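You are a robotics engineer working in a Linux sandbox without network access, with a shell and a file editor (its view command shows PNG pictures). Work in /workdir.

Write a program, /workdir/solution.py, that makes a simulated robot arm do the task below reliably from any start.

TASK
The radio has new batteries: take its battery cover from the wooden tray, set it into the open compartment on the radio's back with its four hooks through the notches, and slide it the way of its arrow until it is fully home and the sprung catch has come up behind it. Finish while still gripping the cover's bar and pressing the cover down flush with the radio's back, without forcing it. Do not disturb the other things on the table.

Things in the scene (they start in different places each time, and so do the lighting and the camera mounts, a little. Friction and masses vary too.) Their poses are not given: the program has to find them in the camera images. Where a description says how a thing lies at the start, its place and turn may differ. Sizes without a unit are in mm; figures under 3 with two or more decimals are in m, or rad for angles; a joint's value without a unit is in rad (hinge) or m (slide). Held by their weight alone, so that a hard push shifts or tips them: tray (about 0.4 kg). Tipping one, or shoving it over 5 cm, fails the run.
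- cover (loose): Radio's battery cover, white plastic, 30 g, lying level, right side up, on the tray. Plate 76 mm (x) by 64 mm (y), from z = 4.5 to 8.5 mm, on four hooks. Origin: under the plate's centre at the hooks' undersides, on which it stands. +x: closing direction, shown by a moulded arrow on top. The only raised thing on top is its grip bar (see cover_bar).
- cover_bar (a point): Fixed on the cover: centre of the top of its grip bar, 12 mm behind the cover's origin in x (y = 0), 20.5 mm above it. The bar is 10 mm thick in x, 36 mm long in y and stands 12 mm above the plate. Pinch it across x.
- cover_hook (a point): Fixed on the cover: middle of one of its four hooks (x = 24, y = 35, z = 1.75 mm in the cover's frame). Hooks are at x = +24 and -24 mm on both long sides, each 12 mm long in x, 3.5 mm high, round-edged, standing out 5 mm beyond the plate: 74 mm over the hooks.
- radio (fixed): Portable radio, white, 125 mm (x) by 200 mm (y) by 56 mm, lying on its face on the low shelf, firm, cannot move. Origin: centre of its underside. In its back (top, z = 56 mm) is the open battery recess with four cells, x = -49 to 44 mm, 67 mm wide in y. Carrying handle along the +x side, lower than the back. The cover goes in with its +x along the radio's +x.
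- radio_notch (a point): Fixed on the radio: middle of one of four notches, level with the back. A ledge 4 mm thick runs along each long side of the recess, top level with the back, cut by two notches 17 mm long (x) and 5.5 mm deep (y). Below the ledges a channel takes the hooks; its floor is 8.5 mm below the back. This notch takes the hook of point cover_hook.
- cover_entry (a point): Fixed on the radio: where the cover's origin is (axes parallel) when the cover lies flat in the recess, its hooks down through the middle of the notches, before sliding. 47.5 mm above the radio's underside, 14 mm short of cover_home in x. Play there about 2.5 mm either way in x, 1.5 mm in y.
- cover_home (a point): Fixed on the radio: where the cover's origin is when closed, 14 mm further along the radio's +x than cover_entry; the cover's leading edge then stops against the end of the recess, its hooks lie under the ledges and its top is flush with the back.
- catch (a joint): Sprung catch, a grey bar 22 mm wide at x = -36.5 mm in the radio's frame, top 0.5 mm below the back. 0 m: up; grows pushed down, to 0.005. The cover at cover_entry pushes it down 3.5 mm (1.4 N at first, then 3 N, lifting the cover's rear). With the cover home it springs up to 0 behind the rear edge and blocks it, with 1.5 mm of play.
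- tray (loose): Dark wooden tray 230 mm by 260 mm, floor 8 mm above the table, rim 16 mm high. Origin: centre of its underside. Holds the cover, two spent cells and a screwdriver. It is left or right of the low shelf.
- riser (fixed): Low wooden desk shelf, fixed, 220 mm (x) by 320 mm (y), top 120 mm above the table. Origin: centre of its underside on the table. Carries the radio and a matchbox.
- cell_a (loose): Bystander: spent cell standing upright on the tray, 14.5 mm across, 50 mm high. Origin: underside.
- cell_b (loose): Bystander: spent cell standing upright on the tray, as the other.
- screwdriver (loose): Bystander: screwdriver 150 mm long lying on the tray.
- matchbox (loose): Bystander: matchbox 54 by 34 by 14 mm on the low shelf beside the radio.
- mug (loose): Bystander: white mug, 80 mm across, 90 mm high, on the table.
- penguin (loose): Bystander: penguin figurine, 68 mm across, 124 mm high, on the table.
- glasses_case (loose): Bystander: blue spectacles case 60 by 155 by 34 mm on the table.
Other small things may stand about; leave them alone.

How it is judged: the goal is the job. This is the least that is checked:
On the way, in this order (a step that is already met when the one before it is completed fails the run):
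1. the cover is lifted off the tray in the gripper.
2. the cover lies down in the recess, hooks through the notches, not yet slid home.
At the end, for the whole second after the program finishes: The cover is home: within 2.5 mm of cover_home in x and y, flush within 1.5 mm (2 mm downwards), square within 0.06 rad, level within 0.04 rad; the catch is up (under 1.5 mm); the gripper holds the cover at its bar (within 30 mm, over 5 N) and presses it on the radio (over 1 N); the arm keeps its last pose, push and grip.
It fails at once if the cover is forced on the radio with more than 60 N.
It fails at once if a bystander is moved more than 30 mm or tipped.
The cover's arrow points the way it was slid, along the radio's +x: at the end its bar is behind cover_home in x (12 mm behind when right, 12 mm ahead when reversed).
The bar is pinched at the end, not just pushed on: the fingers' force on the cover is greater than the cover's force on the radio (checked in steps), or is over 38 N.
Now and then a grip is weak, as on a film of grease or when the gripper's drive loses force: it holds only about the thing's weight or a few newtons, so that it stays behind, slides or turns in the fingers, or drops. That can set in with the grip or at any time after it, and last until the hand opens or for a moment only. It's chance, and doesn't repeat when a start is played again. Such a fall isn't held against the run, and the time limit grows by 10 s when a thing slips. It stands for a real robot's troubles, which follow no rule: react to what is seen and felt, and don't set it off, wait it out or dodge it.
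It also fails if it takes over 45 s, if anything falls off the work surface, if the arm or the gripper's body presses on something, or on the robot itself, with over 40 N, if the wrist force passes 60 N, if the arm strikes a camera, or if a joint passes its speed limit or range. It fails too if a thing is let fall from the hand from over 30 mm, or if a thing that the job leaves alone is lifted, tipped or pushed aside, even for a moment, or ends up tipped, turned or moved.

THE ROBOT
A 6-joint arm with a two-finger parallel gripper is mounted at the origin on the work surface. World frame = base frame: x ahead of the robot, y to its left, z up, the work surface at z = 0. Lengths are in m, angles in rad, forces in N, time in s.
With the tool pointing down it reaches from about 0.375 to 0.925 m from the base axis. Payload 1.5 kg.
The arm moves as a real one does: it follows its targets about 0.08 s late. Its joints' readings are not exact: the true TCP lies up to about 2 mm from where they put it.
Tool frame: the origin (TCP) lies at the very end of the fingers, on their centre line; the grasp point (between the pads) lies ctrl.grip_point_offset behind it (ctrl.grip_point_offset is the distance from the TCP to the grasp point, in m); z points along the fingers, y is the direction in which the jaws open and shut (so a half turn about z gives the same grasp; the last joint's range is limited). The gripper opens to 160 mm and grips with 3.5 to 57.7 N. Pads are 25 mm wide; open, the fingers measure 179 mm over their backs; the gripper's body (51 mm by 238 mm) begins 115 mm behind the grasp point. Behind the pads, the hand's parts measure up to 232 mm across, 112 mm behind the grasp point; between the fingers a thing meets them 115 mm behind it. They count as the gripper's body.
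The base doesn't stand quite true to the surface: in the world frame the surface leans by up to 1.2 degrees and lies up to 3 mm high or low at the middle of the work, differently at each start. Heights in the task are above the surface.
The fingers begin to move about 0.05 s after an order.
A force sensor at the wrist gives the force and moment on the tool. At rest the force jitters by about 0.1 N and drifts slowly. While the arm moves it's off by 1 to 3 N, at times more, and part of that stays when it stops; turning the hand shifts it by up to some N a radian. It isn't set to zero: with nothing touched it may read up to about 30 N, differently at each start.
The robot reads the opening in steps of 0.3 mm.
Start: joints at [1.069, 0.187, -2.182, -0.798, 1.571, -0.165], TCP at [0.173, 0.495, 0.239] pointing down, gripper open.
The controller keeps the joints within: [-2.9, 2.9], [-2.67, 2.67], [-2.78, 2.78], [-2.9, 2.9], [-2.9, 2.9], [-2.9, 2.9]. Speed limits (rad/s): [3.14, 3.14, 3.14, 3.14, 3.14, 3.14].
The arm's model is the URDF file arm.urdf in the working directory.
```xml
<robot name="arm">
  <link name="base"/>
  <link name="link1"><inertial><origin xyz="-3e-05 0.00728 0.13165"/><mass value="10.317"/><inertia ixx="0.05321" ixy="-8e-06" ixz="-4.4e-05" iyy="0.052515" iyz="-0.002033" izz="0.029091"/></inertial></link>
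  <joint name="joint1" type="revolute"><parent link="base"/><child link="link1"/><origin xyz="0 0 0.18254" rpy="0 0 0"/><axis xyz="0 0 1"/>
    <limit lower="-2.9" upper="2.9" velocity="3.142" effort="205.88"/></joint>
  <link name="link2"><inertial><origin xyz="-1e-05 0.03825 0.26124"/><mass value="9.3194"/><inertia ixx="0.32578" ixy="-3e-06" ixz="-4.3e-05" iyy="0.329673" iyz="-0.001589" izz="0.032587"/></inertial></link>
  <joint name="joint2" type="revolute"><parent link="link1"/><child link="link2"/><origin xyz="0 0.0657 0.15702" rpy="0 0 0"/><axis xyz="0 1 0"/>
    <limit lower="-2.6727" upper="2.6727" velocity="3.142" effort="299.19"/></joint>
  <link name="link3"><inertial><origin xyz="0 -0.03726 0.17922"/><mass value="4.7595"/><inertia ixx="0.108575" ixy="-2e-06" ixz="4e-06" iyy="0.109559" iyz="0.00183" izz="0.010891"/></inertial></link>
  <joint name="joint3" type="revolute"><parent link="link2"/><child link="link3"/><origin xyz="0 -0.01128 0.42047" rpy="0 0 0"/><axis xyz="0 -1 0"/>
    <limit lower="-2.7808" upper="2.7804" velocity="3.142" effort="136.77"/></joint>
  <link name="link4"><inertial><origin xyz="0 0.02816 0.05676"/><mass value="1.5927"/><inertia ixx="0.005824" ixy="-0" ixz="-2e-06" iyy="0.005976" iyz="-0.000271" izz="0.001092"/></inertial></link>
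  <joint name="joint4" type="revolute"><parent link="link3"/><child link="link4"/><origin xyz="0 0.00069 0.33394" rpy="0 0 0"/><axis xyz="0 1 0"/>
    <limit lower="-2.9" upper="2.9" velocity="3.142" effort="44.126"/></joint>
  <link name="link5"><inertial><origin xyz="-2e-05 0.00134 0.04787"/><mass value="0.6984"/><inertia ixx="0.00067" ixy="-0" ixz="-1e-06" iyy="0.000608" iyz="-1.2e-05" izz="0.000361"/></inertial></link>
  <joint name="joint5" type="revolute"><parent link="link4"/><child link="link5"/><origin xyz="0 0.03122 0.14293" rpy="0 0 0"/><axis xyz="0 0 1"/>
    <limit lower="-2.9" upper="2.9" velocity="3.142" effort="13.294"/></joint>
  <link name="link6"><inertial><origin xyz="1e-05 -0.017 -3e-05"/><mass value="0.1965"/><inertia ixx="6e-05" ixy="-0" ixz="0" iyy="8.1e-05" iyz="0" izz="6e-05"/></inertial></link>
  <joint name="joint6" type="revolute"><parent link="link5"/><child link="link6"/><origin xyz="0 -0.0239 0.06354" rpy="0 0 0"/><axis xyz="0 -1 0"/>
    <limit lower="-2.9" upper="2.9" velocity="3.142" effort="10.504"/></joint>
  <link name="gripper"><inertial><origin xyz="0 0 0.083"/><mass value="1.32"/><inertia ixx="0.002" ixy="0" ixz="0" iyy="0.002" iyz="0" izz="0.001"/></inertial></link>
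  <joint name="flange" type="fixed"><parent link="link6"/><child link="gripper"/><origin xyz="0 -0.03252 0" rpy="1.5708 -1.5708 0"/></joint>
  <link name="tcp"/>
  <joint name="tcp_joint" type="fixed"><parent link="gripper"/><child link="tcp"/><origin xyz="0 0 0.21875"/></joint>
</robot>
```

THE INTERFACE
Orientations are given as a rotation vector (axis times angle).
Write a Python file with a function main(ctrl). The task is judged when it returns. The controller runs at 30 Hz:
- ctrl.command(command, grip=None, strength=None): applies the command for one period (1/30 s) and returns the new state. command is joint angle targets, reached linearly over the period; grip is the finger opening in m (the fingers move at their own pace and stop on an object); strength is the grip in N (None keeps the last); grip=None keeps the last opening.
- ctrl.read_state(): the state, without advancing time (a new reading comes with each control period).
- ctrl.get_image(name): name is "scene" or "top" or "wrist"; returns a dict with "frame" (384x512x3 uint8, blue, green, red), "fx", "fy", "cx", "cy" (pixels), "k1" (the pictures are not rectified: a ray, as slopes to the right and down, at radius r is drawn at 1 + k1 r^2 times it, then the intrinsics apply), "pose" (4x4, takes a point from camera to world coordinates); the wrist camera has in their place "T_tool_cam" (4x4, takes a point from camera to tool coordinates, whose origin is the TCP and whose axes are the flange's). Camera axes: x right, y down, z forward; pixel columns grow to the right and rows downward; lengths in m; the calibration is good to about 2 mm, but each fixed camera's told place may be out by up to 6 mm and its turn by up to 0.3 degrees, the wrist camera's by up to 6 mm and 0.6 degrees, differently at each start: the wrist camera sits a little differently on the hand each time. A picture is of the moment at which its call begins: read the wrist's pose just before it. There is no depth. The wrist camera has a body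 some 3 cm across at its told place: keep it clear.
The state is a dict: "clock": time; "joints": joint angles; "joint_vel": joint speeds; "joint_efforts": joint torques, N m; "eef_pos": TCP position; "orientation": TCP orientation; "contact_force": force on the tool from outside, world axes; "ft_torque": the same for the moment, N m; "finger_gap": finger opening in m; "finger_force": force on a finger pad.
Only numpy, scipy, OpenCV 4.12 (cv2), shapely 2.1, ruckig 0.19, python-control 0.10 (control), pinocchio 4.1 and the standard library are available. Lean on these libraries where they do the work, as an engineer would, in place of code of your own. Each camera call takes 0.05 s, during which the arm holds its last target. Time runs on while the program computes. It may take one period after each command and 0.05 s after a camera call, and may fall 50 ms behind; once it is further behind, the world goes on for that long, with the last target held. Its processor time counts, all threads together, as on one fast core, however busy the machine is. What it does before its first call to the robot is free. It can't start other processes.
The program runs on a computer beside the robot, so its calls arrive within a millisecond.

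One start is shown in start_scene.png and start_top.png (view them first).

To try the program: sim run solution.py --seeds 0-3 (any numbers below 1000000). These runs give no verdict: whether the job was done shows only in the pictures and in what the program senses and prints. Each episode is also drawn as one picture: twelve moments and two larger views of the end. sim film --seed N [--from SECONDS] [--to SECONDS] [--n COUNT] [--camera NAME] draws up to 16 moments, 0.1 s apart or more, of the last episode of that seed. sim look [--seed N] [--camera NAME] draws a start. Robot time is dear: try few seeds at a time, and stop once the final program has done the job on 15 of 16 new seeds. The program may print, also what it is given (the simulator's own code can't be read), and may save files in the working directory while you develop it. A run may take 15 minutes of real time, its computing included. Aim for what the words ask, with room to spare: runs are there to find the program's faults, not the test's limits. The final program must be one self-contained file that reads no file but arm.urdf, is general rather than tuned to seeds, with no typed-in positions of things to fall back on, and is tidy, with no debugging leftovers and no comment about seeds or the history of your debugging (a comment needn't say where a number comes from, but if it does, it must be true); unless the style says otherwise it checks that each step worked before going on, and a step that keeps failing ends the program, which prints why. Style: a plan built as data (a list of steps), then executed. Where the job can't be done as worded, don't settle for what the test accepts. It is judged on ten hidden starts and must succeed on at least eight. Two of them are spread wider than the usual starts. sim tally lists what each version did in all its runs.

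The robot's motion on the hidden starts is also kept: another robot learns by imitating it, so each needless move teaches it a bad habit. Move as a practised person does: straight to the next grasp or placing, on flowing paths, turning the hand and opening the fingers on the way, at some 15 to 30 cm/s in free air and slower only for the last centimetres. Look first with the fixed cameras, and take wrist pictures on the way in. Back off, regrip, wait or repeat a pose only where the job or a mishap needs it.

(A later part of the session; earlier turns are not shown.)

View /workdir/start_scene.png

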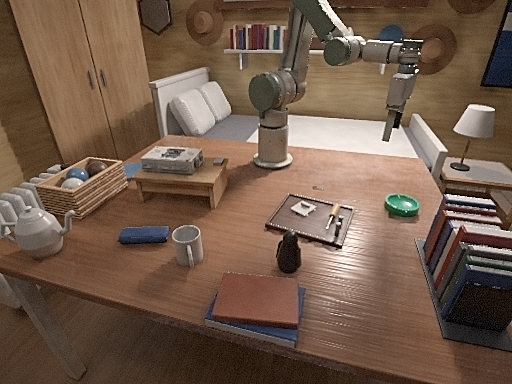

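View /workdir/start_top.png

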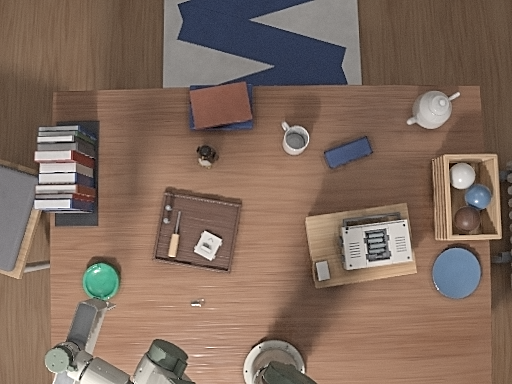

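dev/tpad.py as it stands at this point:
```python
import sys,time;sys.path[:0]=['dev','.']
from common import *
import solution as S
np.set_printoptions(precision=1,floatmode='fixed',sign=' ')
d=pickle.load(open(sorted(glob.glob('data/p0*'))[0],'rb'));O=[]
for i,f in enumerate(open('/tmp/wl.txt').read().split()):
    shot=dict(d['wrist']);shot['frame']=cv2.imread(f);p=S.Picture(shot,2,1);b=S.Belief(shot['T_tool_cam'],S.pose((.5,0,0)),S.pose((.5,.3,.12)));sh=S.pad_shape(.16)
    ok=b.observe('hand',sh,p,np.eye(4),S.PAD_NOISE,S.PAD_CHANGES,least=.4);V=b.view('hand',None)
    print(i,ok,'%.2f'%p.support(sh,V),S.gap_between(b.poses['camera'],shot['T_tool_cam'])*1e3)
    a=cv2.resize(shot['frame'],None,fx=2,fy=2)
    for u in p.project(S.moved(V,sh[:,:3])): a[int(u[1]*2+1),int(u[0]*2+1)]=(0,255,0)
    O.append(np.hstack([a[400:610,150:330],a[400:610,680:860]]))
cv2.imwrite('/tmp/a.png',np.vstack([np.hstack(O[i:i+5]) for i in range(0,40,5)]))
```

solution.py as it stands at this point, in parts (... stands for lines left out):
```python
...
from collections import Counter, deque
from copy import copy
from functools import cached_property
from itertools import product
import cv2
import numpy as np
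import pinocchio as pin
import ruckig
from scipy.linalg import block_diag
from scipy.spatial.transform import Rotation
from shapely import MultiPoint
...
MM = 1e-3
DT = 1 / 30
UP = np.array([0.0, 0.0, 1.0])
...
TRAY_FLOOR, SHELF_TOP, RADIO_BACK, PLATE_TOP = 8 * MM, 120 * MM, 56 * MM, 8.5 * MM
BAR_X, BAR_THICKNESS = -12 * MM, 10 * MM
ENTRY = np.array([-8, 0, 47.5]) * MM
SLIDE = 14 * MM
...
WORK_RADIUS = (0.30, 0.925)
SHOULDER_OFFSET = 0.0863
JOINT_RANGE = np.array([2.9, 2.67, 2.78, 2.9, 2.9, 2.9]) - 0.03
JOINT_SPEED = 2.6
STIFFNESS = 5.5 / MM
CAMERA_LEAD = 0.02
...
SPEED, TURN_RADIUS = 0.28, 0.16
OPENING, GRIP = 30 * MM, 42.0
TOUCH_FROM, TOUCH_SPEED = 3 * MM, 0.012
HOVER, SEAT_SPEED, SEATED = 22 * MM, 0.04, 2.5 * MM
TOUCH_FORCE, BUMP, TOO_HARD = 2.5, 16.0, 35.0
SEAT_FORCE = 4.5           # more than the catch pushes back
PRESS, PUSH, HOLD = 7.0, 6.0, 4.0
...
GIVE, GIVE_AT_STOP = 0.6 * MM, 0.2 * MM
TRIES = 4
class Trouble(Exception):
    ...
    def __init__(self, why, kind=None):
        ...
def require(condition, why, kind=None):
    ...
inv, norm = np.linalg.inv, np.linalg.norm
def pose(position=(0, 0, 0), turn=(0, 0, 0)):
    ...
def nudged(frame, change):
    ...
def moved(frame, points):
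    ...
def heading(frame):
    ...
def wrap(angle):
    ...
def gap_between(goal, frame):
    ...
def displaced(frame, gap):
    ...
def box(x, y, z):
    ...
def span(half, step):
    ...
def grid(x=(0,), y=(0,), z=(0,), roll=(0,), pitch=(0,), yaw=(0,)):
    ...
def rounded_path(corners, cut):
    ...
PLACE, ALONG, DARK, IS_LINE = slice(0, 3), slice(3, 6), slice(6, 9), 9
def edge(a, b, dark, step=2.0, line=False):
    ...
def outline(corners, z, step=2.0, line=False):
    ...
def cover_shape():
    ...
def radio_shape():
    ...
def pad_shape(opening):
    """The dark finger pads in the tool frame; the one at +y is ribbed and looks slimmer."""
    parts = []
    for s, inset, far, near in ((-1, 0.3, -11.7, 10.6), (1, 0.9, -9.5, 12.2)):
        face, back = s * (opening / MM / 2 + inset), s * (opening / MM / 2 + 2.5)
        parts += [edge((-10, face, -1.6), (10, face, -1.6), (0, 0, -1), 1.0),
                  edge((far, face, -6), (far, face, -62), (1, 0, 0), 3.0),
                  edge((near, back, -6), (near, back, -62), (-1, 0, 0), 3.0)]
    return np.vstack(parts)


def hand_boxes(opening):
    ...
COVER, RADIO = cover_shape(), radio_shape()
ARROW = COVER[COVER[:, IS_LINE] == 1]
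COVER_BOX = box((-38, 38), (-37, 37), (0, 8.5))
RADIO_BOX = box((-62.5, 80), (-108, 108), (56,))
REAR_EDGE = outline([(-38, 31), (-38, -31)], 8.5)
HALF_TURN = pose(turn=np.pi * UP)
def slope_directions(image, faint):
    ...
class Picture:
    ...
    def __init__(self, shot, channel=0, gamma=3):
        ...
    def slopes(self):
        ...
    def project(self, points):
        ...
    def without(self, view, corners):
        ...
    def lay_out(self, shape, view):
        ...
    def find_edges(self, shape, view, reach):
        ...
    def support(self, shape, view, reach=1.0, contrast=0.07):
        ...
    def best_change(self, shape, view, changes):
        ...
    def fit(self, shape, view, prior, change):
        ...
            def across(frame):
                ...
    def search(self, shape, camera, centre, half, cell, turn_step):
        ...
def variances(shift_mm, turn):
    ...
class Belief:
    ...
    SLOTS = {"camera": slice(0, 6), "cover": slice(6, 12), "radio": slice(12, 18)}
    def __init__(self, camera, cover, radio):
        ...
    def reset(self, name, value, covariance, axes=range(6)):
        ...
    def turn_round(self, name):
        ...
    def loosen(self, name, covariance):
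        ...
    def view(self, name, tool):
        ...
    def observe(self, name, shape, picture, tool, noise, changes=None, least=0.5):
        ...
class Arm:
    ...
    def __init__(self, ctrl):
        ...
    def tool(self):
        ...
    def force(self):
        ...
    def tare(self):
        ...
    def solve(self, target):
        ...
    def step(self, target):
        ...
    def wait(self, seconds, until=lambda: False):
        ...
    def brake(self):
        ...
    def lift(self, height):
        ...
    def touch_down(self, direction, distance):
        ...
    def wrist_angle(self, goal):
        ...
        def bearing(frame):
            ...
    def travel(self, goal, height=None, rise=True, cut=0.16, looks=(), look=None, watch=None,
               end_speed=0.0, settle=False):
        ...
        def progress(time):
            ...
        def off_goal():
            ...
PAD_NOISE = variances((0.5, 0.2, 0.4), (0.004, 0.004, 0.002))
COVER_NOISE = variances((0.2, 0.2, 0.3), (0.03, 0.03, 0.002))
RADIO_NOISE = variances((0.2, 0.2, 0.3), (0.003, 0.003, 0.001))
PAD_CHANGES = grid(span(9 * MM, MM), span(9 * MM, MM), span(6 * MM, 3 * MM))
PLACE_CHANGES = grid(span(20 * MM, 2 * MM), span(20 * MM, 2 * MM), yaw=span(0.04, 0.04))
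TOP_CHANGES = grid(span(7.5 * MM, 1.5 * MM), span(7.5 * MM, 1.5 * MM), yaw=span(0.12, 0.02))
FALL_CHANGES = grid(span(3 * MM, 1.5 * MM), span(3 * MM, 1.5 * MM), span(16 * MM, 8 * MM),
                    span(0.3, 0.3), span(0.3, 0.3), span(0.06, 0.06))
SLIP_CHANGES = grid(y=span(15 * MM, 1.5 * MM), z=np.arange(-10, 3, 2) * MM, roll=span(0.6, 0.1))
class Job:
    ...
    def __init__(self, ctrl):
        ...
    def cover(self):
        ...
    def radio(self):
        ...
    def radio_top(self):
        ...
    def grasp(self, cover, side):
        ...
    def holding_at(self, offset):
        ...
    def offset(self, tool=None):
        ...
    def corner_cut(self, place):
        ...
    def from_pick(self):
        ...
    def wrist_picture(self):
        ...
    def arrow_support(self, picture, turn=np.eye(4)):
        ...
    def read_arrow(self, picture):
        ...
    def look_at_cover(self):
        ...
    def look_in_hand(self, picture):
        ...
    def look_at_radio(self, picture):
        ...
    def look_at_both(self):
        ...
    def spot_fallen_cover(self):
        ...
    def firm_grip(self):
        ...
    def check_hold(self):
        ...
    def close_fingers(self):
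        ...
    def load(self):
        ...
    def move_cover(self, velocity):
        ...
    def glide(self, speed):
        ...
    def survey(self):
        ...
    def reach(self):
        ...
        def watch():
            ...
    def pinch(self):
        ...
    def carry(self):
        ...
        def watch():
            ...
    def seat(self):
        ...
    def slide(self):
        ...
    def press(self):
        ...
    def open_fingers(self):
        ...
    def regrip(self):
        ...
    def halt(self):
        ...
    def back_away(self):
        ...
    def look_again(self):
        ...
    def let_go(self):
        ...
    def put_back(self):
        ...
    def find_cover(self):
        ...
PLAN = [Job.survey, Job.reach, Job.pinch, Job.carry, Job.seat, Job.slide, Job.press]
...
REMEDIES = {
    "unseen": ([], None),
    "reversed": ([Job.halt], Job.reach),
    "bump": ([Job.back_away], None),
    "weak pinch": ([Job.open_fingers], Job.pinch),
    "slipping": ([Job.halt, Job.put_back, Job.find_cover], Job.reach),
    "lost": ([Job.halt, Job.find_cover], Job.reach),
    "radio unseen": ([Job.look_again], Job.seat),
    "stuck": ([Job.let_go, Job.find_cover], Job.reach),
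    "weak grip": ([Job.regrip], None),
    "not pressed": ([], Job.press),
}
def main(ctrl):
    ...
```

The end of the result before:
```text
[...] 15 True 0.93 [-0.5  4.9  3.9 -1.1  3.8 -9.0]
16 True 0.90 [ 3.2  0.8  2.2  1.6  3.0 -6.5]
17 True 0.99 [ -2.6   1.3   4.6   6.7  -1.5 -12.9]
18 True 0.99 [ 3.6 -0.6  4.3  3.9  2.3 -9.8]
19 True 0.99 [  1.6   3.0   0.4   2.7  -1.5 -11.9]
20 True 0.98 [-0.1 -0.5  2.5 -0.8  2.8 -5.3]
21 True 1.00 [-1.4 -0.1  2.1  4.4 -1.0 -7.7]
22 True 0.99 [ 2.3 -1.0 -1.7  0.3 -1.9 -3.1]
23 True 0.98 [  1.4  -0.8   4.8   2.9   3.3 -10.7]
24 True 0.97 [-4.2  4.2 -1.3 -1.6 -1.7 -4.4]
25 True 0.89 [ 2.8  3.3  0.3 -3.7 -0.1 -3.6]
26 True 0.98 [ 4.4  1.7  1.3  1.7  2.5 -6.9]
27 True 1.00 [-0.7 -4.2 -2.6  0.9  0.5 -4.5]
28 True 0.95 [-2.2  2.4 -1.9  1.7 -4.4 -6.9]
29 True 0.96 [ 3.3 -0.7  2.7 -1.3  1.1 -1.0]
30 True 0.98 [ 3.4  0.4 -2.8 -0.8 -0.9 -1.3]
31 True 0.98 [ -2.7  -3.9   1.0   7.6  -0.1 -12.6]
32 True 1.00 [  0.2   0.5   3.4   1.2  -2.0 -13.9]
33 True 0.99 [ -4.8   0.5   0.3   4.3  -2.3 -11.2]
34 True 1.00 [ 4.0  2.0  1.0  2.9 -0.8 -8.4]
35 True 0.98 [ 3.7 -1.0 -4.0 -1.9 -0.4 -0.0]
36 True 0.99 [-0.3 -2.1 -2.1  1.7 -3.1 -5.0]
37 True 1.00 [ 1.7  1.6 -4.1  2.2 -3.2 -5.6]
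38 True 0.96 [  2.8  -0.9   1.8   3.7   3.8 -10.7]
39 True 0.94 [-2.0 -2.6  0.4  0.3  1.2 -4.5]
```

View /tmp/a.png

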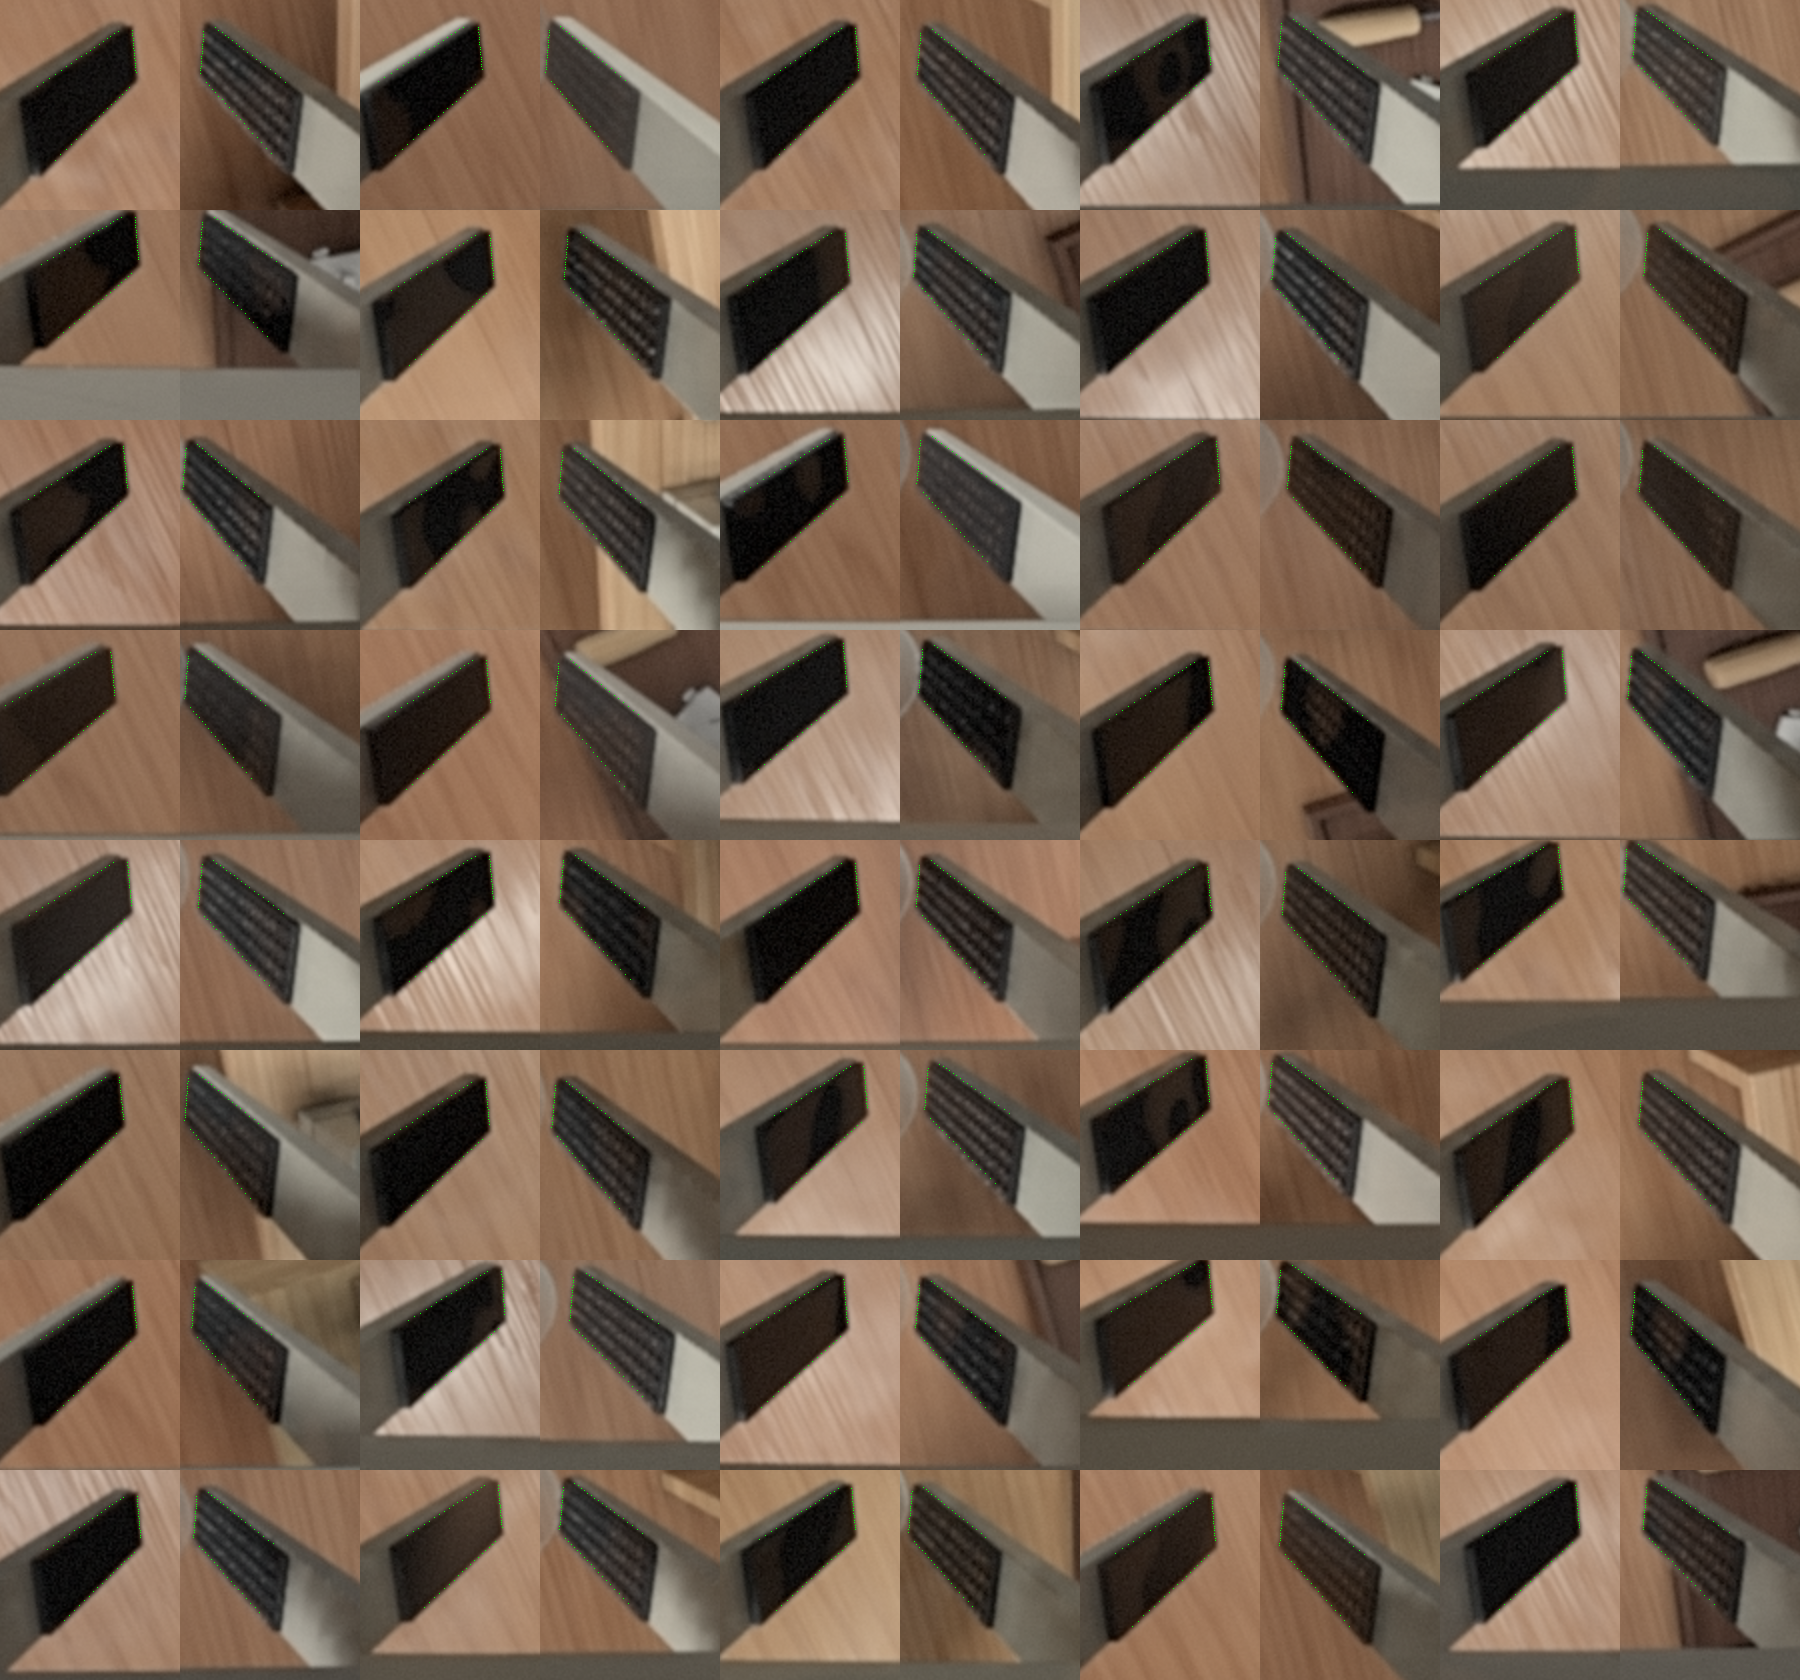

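```bash
cd /workdir; sed -i 's/(1, 0.9, -9.5, 12.2)/(1, 0.9, -10.6, 11.1)/' solution.py; python3 dev/tpad.py | tr -d '[]' | awk '{for(i=3;i<=9;i++)s[i]+=$i}END{for(i=3;i<=9;i++)printf "%.2f ",s[i]/NR}'; echo; awk 'length>120{print FILENAME": "FNR": "length}' solution.py; sed -n '/^class Arm/,$p' solution.py
```

```text
0.97 0.31 0.14 0.70 0.33 -0.16 -2.09 
solution.py: 321: 122
solution.py: 368: 121
solution.py: 732: 124
solution.py: 760: 122
solution.py: 769: 122
solution.py: 853: 123
class Arm:
    """Cartesian motion and feel. `target` is the commanded tool pose, `tool` the measured one."""

    def __init__(self, ctrl):
        self.model = pin.buildModelFromUrdf("arm.urdf")
        self.data = self.model.createData()
        self.tcp = self.model.getFrameId("tcp")
        self.ctrl = ctrl
        self.state = ctrl.read_state()
        self.joints = np.array(self.state["joints"])
        self.target = self.tool
        self.velocity = np.zeros(6)
        self.opening = self.state["finger_gap"]
        self.forces = deque([np.array(self.state["contact_force"])], maxlen=4)
        self.tare()

    @property
    def tool(self):
        return pose(self.state["eef_pos"], self.state["orientation"])

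    @property
    def force(self):
        return self.forces[-1] - self.zero

    def tare(self):
        self.zero = np.mean(self.forces, axis=0)

    def solve(self, target):
        joints = self.joints.copy()
        for _ in range(3):
            jacobian = pin.computeFrameJacobian(self.model, self.data, joints, self.tcp, pin.LOCAL_WORLD_ALIGNED)
            pin.framesForwardKinematics(self.model, self.data, joints)
            error = gap_between(target, self.data.oMf[self.tcp].homogeneous)
            joints += np.linalg.solve(jacobian.T @ jacobian + 1e-5 * np.eye(6), jacobian.T @ error)
        return np.clip(joints, -JOINT_RANGE, JOINT_RANGE)

    def step(self, target):
        """Command one control period."""
        change = self.solve(target) - self.joints
        self.joints = self.joints + change / max(1, abs(change).max() / (JOINT_SPEED * DT))
        self.velocity = gap_between(target, self.target) / DT
        self.target = target
        self.state = self.ctrl.command(self.joints, grip=self.opening, strength=GRIP)
        self.forces.append(np.array(self.state["contact_force"]))

    def wait(self, seconds, until=lambda: False):
        for _ in range(round(seconds / DT)):
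            if until():
                break
            self.step(self.target)

    def brake(self):
        while norm(self.velocity[:3]) > 0.05:
            self.step(displaced(self.target, 0.7 * self.velocity * DT))

    def lift(self, height):
        goal = pose(height * UP) @ self.target
        self.travel(lambda: goal)

    def touch_down(self, direction, distance):
        """Creep along a direction until the fingers touch something, and stay there lightly."""
        self.tare()
        start = self.tool[:3, 3]
        while (self.tool[:3, 3] - start) @ direction < distance:
            self.step(pose(direction * TOUCH_SPEED * DT) @ self.target)
            if -self.force @ direction > TOUCH_FORCE:
                ahead = (self.target[:3, 3] - self.tool[:3, 3]) @ direction
                self.step(pose(-direction * (ahead - 0.2 * MM)) @ self.target)
                return True
        return False

    def wrist_angle(self, goal):
        """Joint 6 for a tool pose that points about down, and the tool's turn to get there."""
        def bearing(frame):
            x, y = frame[:2, 3]
            return np.arctan2(y, x) - np.arcsin(SHOULDER_OFFSET / np.hypot(x, y))

        unturned = self.joints[5] + bearing(goal) - bearing(self.target)
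        angle = wrap(unturned - heading(goal) + heading(self.target))
        return angle, unturned - angle

    def travel(self, goal, height=None, rise=True, cut=0.16, looks=(), look=None, watch=None,
               end_speed=0.0, settle=False):
        """Move to `goal()` on one flowing path, by way of the given height if there is one.

        `look()` is called at each of the distances `looks` from the end (or from the start, if
        negative) and may move the goal; the path then bends to it. `watch()` runs every period
        and may return True to ask for an extra look. `settle` lets a late bend run out.
        """
        start, planned = self.target, goal()
        corners = [start[:3, 3], planned[:3, 3]]
        if height is not None:
            corners[1:1] = [np.r_[c[:2], height] for c in (corners if rise else corners[1:])]
        points = rounded_path(corners, cut)
        legs = norm(np.diff(points, axis=0), axis=1)
        covered = np.r_[0, np.cumsum(legs)]

        # The hand turns between leaving and arriving, the way round that joint 6 allows.
        yaw = self.wrist_angle(planned)[1]
        tilt = gap_between(planned, pose(turn=yaw * UP) @ start)[3:]
        first, last = (0, 1) if height is None else (0.08 if rise else 0, 0.8)
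        u = np.clip((np.linspace(0, 1, len(points)) - first) / (last - first), 0, 1)
        turned = u * u * (3 - 2 * u)
        effort = np.r_[0, np.cumsum(np.hypot(legs, TURN_RADIUS * np.hypot(yaw, norm(tilt)) * np.diff(turned)))]

        wish = ruckig.InputParameter(1)
        wish.current_position, wish.target_position, wish.target_velocity = [0], [effort[-1] + 1e-6], [end_speed]
        wish.max_velocity, wish.max_acceleration, wish.min_acceleration, wish.max_jerk = [SPEED], [0.8], [-0.3], [4.0]
        timing = ruckig.Trajectory(1)
        ruckig.Ruckig(1).calculate(wish, timing)

        def progress(time):
            return timing.at_time(min(time, timing.duration))[0][0]

        def off_goal():
            return norm(gap_between(goal(), self.target)[:3]) > 0.4 * MM

        marks = deque(sorted({-d if d < 0 else max(covered[-1] - d, 0) for d in looks}))
        time, was_due, easing, bend = 0.0, False, np.zeros(6), np.zeros(6)
        while time < timing.duration or (settle and off_goal()):
            # The target stands still during a picture, so it runs ahead just before and after.
            due = bool(marks) and np.interp(progress(time + DT), effort, covered) >= marks[0]
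            time += DT + (CAMERA_LEAD if due or was_due else 0)
            was_due = due
            s = progress(time)
            share = np.interp(s, effort, turned)
            target = pose(turn=share * tilt) @ pose(turn=share * yaw * UP) @ start
            target[:3, 3] = [np.interp(s, effort, axis) for axis in points.T]
            easing += 0.4 * (gap_between(goal(), planned) - easing)
            bend += 0.4 * (easing - bend)
            self.step(displaced(target, bend))
            self.zero += 0.05 * self.force
            against = -self.force @ self.velocity[:3] / (norm(self.velocity[:3]) + 1e-3)
            require(against < BUMP, "the hand bumped into something", "bump")
            if due:
                marks.popleft()
            if (watch and watch()) or due:
                look()


# ---------------------------------------------------------------- the steps

# How far one picture may mislead, beyond its pixel noise, and how far to search around a guess.
PAD_NOISE = variances((0.5, 0.2, 0.4), (0.004, 0.004, 0.002))
COVER_NOISE = variances((0.2, 0.2, 0.3), (0.03, 0.03, 0.002))
RADIO_NOISE = variances((0.2, 0.2, 0.3), (0.003, 0.003, 0.001))
PAD_CHANGES = grid(span(9 * MM, MM), span(9 * MM, MM), span(6 * MM, 3 * MM))
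PLACE_CHANGES = grid(span(20 * MM, 2 * MM), span(20 * MM, 2 * MM), yaw=span(0.04, 0.04))
TOP_CHANGES = grid(span(7.5 * MM, 1.5 * MM), span(7.5 * MM, 1.5 * MM), yaw=span(0.12, 0.02))
FALL_CHANGES = grid(span(3 * MM, 1.5 * MM), span(3 * MM, 1.5 * MM), span(16 * MM, 8 * MM),
                    span(0.3, 0.3), span(0.3, 0.3), span(0.06, 0.06))
SLIP_CHANGES = grid(y=span(15 * MM, 1.5 * MM), z=np.arange(-10, 3, 2) * MM, roll=span(0.6, 0.1))


class Job:
    """The steps of the job, and what they have found out so far. A step that fails raises Trouble."""

    def __init__(self, ctrl):
        self.ctrl = ctrl
        self.arm = Arm(ctrl)
        self.belief = None
        self.side = 1              # the side of the cover that the wrist camera is on
        self.picked_at = None      # the tool's pose at the last pinch
        self.cover_seen = self.radio_seen = False
        self.felt_slip = False     # the grip has been weak since the cover was last seen in it
        self.aim = np.zeros(3)     # the cover's commanded offset from the entry, in the radio's axes

    # ---- poses

    @property
    def cover(self):
        return self.belief.poses["cover"]

    @property
    def radio(self):
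        return self.belief.poses["radio"]

    @property
    def radio_top(self):
        return self.radio[2, 3] + RADIO_BACK

    def grasp(self, cover, side):
        """The tool's pose with the fingers on either side of a cover's bar, just above its plate."""
        grip = pose((BAR_X, 0, PLATE_TOP + TOUCH_FROM))
        grip[:3, :3] = [[0, side, 0], [side, 0, 0], [0, 0, -1]]
        return cover @ grip

    def holding_at(self, offset):
        """The tool's pose that holds the cover square to the radio, at an offset from the entry."""
        return self.radio @ pose(ENTRY + offset) @ inv(self.cover)

    def offset(self, tool=None):
        """Where the held cover is, from the entry, in the radio's axes."""
        return (inv(self.radio) @ (self.arm.tool if tool is None else tool) @ self.cover)[:3, 3] - ENTRY

    def corner_cut(self, place):
        """How widely a path down to `place`, or up from it, may curve and stay clear of the shelf."""
        return np.clip(norm(place[:2, 3] - self.radio[:2, 3]) - 0.19, 0.03, 0.16)

    def from_pick(self):
        return norm(self.arm.tool[:3, 3] - self.picked_at[:3, 3])

    # ---- looking

    def wrist_picture(self):
        self.arm.state = self.ctrl.read_state()
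        picture = Picture(self.ctrl.get_image("wrist"))
        for corners in hand_boxes(self.arm.state["finger_gap"]):
            picture = picture.without(self.belief.view("hand", self.arm.tool), corners)
        return picture

    def arrow_support(self, picture, turn=np.eye(4)):
        return picture.support(ARROW, self.belief.view("cover", self.arm.tool) @ turn)

    def read_arrow(self, picture):
        """Confirm the cover by its arrow. If that points backward, turn the belief round and say so."""
        forward, backward = self.arrow_support(picture), self.arrow_support(picture, HALF_TURN)
        self.cover_seen = max(forward, backward) > 0.5
        if self.cover_seen and backward > forward:
            self.belief.turn_round("cover")
        return self.cover_seen and backward > forward

    def look_at_cover(self):
        picture = self.wrist_picture()
        changes = None if self.cover_seen else PLACE_CHANGES
        if self.belief.observe("cover", COVER, picture, self.arm.tool, COVER_NOISE, changes) and not self.cover_seen:
            require(not self.read_arrow(picture), "the cover's arrow points the other way", "reversed")

    def look_in_hand(self, picture):
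        """Follow the cover in the fingers; it can only slide or turn in the plane of the pads."""
        belief, tool = self.belief, self.arm.tool
        if not self.felt_slip:
            if not self.radio_seen:    # against the white radio the outline is less exact
                belief.observe("cover", COVER, picture, tool, COVER_NOISE, least=0.92)
            if self.arrow_support(picture) > 0.5:
                return
            require(self.from_pick() > 0.1, "the cover is slipping in the fingers", "slipping")
        self.felt_slip = False
        belief.loosen("cover", variances((0, 8, 5), (0.2, 0, 0)))
        belief.observe("cover", COVER, picture, tool, COVER_NOISE, SLIP_CHANGES, least=0.3)
        upright = -self.cover[2, 2] > np.cos(0.35)
        require(upright and self.arrow_support(picture) > 0.5, "the cover is askew in the fingers", "slipping")
        print("The grip has slipped; the cover's place in the fingers is measured afresh.")

    def look_at_radio(self, picture):
        belief, tool = self.belief, self.arm.tool
        picture = picture.without(belief.view("cover", tool), COVER_BOX)
        if picture.lay_out(RADIO, belief.view("radio", tool))[2].mean() > 0.22:
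            belief.loosen("radio", variances((0.2, 0.2, 0.2), (0, 0, 0.0005)))
            changes = None if self.radio_seen else PLACE_CHANGES
            self.radio_seen |= belief.observe("radio", RADIO, picture, tool, RADIO_NOISE, changes, least=0.65)

    def look_at_both(self):
        picture = self.wrist_picture()
        self.look_at_radio(picture)
        self.look_in_hand(picture)

    def spot_fallen_cover(self):
        """Search a wrist picture for the cover on the tray, the table, the shelf and the radio."""
        picture, belief, tool = self.wrist_picture(), self.belief, self.arm.tool
        camera = tool @ belief.poses["camera"]
        shelf = self.radio[2, 3]
        guesses = []
        for height in (shelf - SHELF_TOP + TRAY_FLOOR / 2, shelf, self.radio_top - 0.002):
            if height < tool[2, 3]:
                half = 0.75 * (camera[2, 3] - height)
                guesses.append(picture.search(COVER, camera, (*tool[:2, 3], height), (half, half), 2.5 * MM, 0.13))
        for _, guess in sorted(guesses, key=lambda guess: -guess[0]):
            belief.reset("cover", guess, variances((5, 5, 10), (0.2, 0.2, 0.1)))
            if belief.observe("cover", COVER, picture, tool, COVER_NOISE, FALL_CHANGES, least=0.4):
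                self.read_arrow(picture)
                if self.cover_seen:
                    self.look_at_radio(picture)
                    return True
        return False

    # ---- feeling

    def firm_grip(self):
        return self.arm.state["finger_force"] > 0.5 * GRIP

    def check_hold(self):
        require(self.arm.state["finger_gap"] > 0.6 * BAR_THICKNESS, "the cover has left the fingers", "lost")

    def close_fingers(self):
        arm = self.arm
        arm.opening = 0.0
        arm.wait(0.7, until=lambda: self.firm_grip() and arm.state["finger_gap"] < 1.2 * BAR_THICKNESS)
        require(abs(arm.state["finger_gap"] - BAR_THICKNESS) < 2.5 * MM, "the fingers did not close on the bar", "lost")

    def load(self):
        """The force that the cover puts on the radio, in the radio's axes."""
        return -self.radio[:3, :3].T @ self.arm.force

    def move_cover(self, velocity):
        """One period of moving the cover in the radio's axes, while easing it square to them."""
        self.aim = self.aim + np.asarray(velocity) * DT
        gap = gap_between(self.holding_at(self.aim), self.arm.target)
        self.arm.step(displaced(self.arm.target, gap / max(1, norm(gap[:3]) / (3 * MM), norm(gap[3:]) / 0.01)))
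        self.check_hold()
        require(norm(self.load()) < TOO_HARD, "the cover takes too much force", "stuck")

    def glide(self, speed):
        """One period of moving the cover along the recess, pressed down and kept off its sides."""
        load = self.load()
        self.move_cover([speed, -1.5 * self.offset()[1] - GIVE * load[1], GIVE * (-PRESS - load[2])])

    # ---- the job

    def survey(self):
        """Find both things with the top camera, and the wrist camera's mount from the pads."""
        top = Picture(self.ctrl.get_image("top"))
        camera = top.shot["pose"]
        found = {}
        for name, shape, height, cell, turn_step in (("radio", RADIO, SHELF_TOP, 6 * MM, 0.1),
                                                     ("cover", COVER, TRAY_FLOOR, 4 * MM, 0.2)):
            _, rough = top.search(shape, camera, (0.58, 0, height), (0.42, 0.72), cell, turn_step)
            options = [(*top.best_change(shape, inv(camera) @ way, TOP_CHANGES), way) for way in (rough, rough @ HALF_TURN)]
            change, score, way = max(options, key=lambda option: option[1])
            require(score > 0.5, f"the top camera does not show the {name}", "unseen")
            found[name] = nudged(way, change)
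        # The arrow is too small to see from the top; the first wrist picture checks this guess.
        if found["cover"][:3, 0] @ found["radio"][:3, 0] < 0:
            found["cover"] = found["cover"] @ HALF_TURN

        wrist = Picture(self.ctrl.get_image("wrist"), channel=2, gamma=1)
        self.belief = Belief(wrist.shot["T_tool_cam"], **found)
        pads = pad_shape(self.arm.state["finger_gap"])
        require(self.belief.observe("hand", pads, wrist, self.arm.tool, PAD_NOISE, PAD_CHANGES, least=0.4),
                "the wrist camera does not show the finger pads", "unseen")

    def reach(self):
        """Bring the open fingers down around the bar, looking on the way in, until they touch the plate."""
        arm = self.arm
        turns = {}
        for side in (1, -1):
            (at_cover, turn), (at_radio, _) = (arm.wrist_angle(self.grasp(frame, side))
                                               for frame in (self.cover, self.radio @ pose(ENTRY)))
            if max(abs(at_cover), abs(at_radio)) < JOINT_RANGE[5] - 0.08:
                turns[side] = abs(turn)
        require(turns, "no grip on the bar suits the range of joint 6")
        self.side = min(turns, key=turns.get)
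        grasp = self.grasp(self.cover, self.side)
        require(WORK_RADIUS[0] < norm(grasp[:2, 3]) < WORK_RADIUS[1], "the cover is out of reach")
        body, radio = moved(grasp, hand_boxes(OPENING)[-1]), moved(self.radio, RADIO_BOX)
        require(body[:, 2].min() > self.radio_top or MultiPoint(body).convex_hull.disjoint(MultiPoint(radio).convex_hull),
                "the radio is in the way of the hand")

        def watch():
            near = norm(arm.target[:3, 3] - self.cover[:3, 3]) < 0.04
            require(self.cover_seen or not near, "the cover is not where it was expected", "lost")

        arm.opening = OPENING
        clear = grasp[2, 3] + 0.015
        arm.travel(lambda: self.grasp(self.cover, self.side), max(arm.target[2, 3], clear), rise=arm.target[2, 3] < clear,
                   cut=self.corner_cut(grasp), looks=(0.12, 0.05), look=self.look_at_cover, watch=watch,
                   end_speed=TOUCH_SPEED, settle=True)
        arm.touch_down(-self.cover[:3, 2], TOUCH_FROM + 10 * MM)
        above_plate = (inv(self.cover) @ arm.tool)[2, 3] - PLATE_TOP
        require(abs(above_plate) < 6 * MM, "the fingers did not come down on the plate", "lost")

    def pinch(self):
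        """Close on the bar. The pads centre it and turn it square to them."""
        arm = self.arm
        self.close_fingers()
        require(self.firm_grip(), "the grip is weak", "weak pinch")
        self.picked_at = arm.tool
        lying = inv(arm.tool) @ self.cover
        x_axis = np.array([0, self.side, 0.0])
        z_axis = lying[:3, 2] * [1, 0, 1] / norm(lying[[0, 2], 2])
        bar = np.array([BAR_X, 0, PLATE_TOP])
        held = np.eye(4)
        held[:3, :3] = np.column_stack([x_axis, np.cross(z_axis, x_axis), z_axis])
        held[:3, 3] = moved(lying, bar) * [1, 0, 1] - held[:3, :3] @ bar
        self.belief.reset("cover", held, variances((0.5, 0, 0), (0, 0.002, 0.002)), axes=(0, 4, 5))
        self.belief.loosen("cover", variances((0, 0.4, 0.4), (0.002, 0, 0)))
        self.belief.held, self.felt_slip = True, False

    def carry(self):
        """Lift the cover and bring it just above the notches, looking on the way."""
        arm = self.arm

        def watch():
            self.check_hold()
            require(self.firm_grip() or self.from_pick() > 0.05, "the grip has gone weak", "slipping")
            self.felt_slip |= not self.firm_grip()
            return self.felt_slip and self.firm_grip()

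        start = self.offset()
        if -4 * MM < start[0] < SLIDE + 2 * MM and abs(start[1]) < 2.5 * MM and start[2] < 3.5 * MM:
            return    # after a mishap it already lies in the recess
        height = self.radio_top + min(0.08, 0.045 + 0.3 * norm(start[:2]))
        arm.travel(lambda: self.holding_at(HOVER * UP), height, cut=self.corner_cut(arm.target),
                   looks=(-0.025, 0.04, 0.006), look=self.look_at_both, watch=watch, end_speed=SEAT_SPEED)

    def seat(self):
        """Lower the hooks through the notches until they press on the channel's floor."""
        arm = self.arm
        require(self.radio_seen, "the wrist camera has not shown the radio", "radio unseen")
        self.aim = self.offset(arm.target)
        while True:
            offset = self.offset()
            above = offset[2] > PLATE_TOP + 4 * MM
            if above:
                arm.zero += 0.3 * arm.force
            if self.load()[2] < -SEAT_FORCE:
                break
            require(self.aim[2] > -0.015, "the cover meets no floor", "stuck")
            speed = np.interp(self.aim[2], (0, 6 * MM), (0.014, SEAT_SPEED))
            if above and norm(offset[:2]) > 2.5 * MM:    # not yet over the notches
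                speed /= 3
            steer = np.clip(-10 * self.aim[:2], -0.05, 0.05) if offset[2] > PLATE_TOP else (0, 0)
            self.move_cover([*steer, -speed])
        self.aim[2] = self.offset()[2] - PRESS / STIFFNESS
        self.glide(0)
        require(self.offset()[2] < SEATED, "the hooks did not go down through the notches", "stuck")

    def slide(self):
        """Slide the cover along its arrow until it stops against the end of the recess."""
        places = deque(maxlen=3)
        for _ in range(round(4 / DT)):
            require(self.firm_grip(), "the grip has gone weak", "weak grip")
            self.glide(np.interp(SLIDE - self.offset()[0], (1.5 * MM, 5 * MM), (0.005, 0.025)))
            short, push = SLIDE - self.offset()[0], self.load()[0]
            places.append(short)
            if short < MM and push > PUSH and np.ptp(places) < 0.12 * MM or short < 2 * MM and push > 2.5 * PUSH:
                return
            require(push < 3 * PUSH, f"the cover stopped {short / MM:.0f} mm short of home", "stuck")
            require(short > -5 * MM, "the cover found no stop", "stuck")
        raise Trouble("the cover does not get home", "stuck")

    def press(self):
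        """Settle to a light press, and see that the cover is flush and has left the catch free."""
        for _ in range(round(0.5 / DT)):
            require(self.firm_grip(), "the grip has gone weak", "weak grip")
            self.move_cover(GIVE_AT_STOP * ((HOLD, 0, -PRESS) - self.load()))
        picture = self.wrist_picture()
        home = self.belief.view("radio", self.arm.tool) @ pose(ENTRY + (SLIDE, 0, 0))
        require(picture.support(REAR_EDGE, home, reach=1.5, contrast=0.15) > 0.6, "the cover is not seen at home", "stuck")
        require(self.offset()[2] < SEATED, "the cover is not flush", "stuck")
        require(self.load()[2] < -PRESS / 2, "the cover is not pressed down", "not pressed")
        require(self.firm_grip(), "the grip has gone weak", "weak grip")

    # ---- mending mishaps

    def open_fingers(self):
        arm = self.arm
        arm.opening = OPENING
        arm.wait(0.5, until=lambda: arm.state["finger_gap"] > 0.85 * OPENING)

    def regrip(self):
        """Take a fresh grip on the cover where it lies in the recess."""
        self.open_fingers()
        self.close_fingers()

    def halt(self):
        self.arm.brake()

    def back_away(self):
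        """Rise a little from whatever the hand has met."""
        self.arm.step(self.arm.tool)
        self.arm.lift(0.03)

    def look_again(self):
        """Look for the radio from higher up."""
        self.arm.lift(0.02)
        self.look_at_both()

    def let_go(self):
        """Leave the cover lying on the radio, where it can settle flat, and rise clear of its bar."""
        self.arm.step(self.arm.tool)
        self.open_fingers()
        self.arm.lift(0.04)

    def put_back(self):
        """Set the cover down where it was picked up."""
        arm = self.arm
        above = pose(0.008 * UP) @ self.picked_at
        far = norm(above[:2, 3] - arm.target[:2, 3]) > 0.02
        if arm.target[2, 3] > above[2, 3]:
            arm.travel(lambda: above, max(arm.target[2, 3], self.radio_top + 0.05) if far else None,
                       cut=self.corner_cut(above), watch=self.check_hold, end_speed=TOUCH_SPEED)
        arm.touch_down(-UP, arm.tool[2, 3] - self.picked_at[2, 3])

    def find_cover(self):
        """Open the hand and look for the cover below it, from higher up if need be."""
        arm = self.arm
        self.belief.held = self.cover_seen = self.radio_seen = False
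        self.belief.loosen("radio", variances((2, 2, 1), (0, 0, 0.01)))
        self.open_fingers()
        arm.wait(0.2)
        for rise in (0.0, 0.06, 0.1):
            if rise:
                arm.lift(min(rise, max(self.radio_top + 0.2 - arm.target[2, 3], 0.001)))
            if self.spot_fallen_cover():
                break
        require(self.cover_seen, "the cover is nowhere to be seen right side up")
        lean = np.cross(self.cover[:3, 2], self.radio[:3, 2])
        require(norm(lean) < 0.5, "the cover lies too steeply to be gripped")
        if norm(lean) < 0.08:    # it lies flat, and the surface's lean is known better than its own
            level = displaced(self.cover, np.r_[0, 0, 0, lean])
            self.belief.reset("cover", level, variances((2, 2, 3), (0.005, 0.005, 0.01)))


# ---------------------------------------------------------------- the plan

PLAN = [Job.survey, Job.reach, Job.pinch, Job.carry, Job.seat, Job.slide, Job.press]

# Kind of trouble: the steps that mend it, and where the plan goes on (None: at the step that failed).
REMEDIES = {
    "unseen": ([], None),
    "reversed": ([Job.halt], Job.reach),
    "bump": ([Job.back_away], None),
    "weak pinch": ([Job.open_fingers], Job.pinch),
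    "slipping": ([Job.halt, Job.put_back, Job.find_cover], Job.reach),
    "lost": ([Job.halt, Job.find_cover], Job.reach),
    "radio unseen": ([Job.look_again], Job.seat),
    "stuck": ([Job.let_go, Job.find_cover], Job.reach),
    "weak grip": ([Job.regrip], None),
    "not pressed": ([], Job.press),
}


def main(ctrl):
    job = Job(ctrl)
    steps, failures = deque(PLAN), Counter()
    while steps:
        step = steps[0]
        try:
            step(job)
            steps.popleft()
        except Trouble as trouble:
            print(f"{job.arm.state['clock']:.1f} s, {step.__name__}: {trouble}.")
            failures[step] += 1
            if trouble.kind is None or failures[step] >= TRIES:
                print(f"Giving up at '{step.__name__}': {trouble}.")
                return
            mending, resume = REMEDIES[trouble.kind]
            steps = deque([*mending, *(steps if resume is None else PLAN[PLAN.index(resume):])])
    print(f"{job.arm.state['clock']:.1f} s: the cover is home, pinched and pressed down with {-job.load()[2]:.1f} N.")
```

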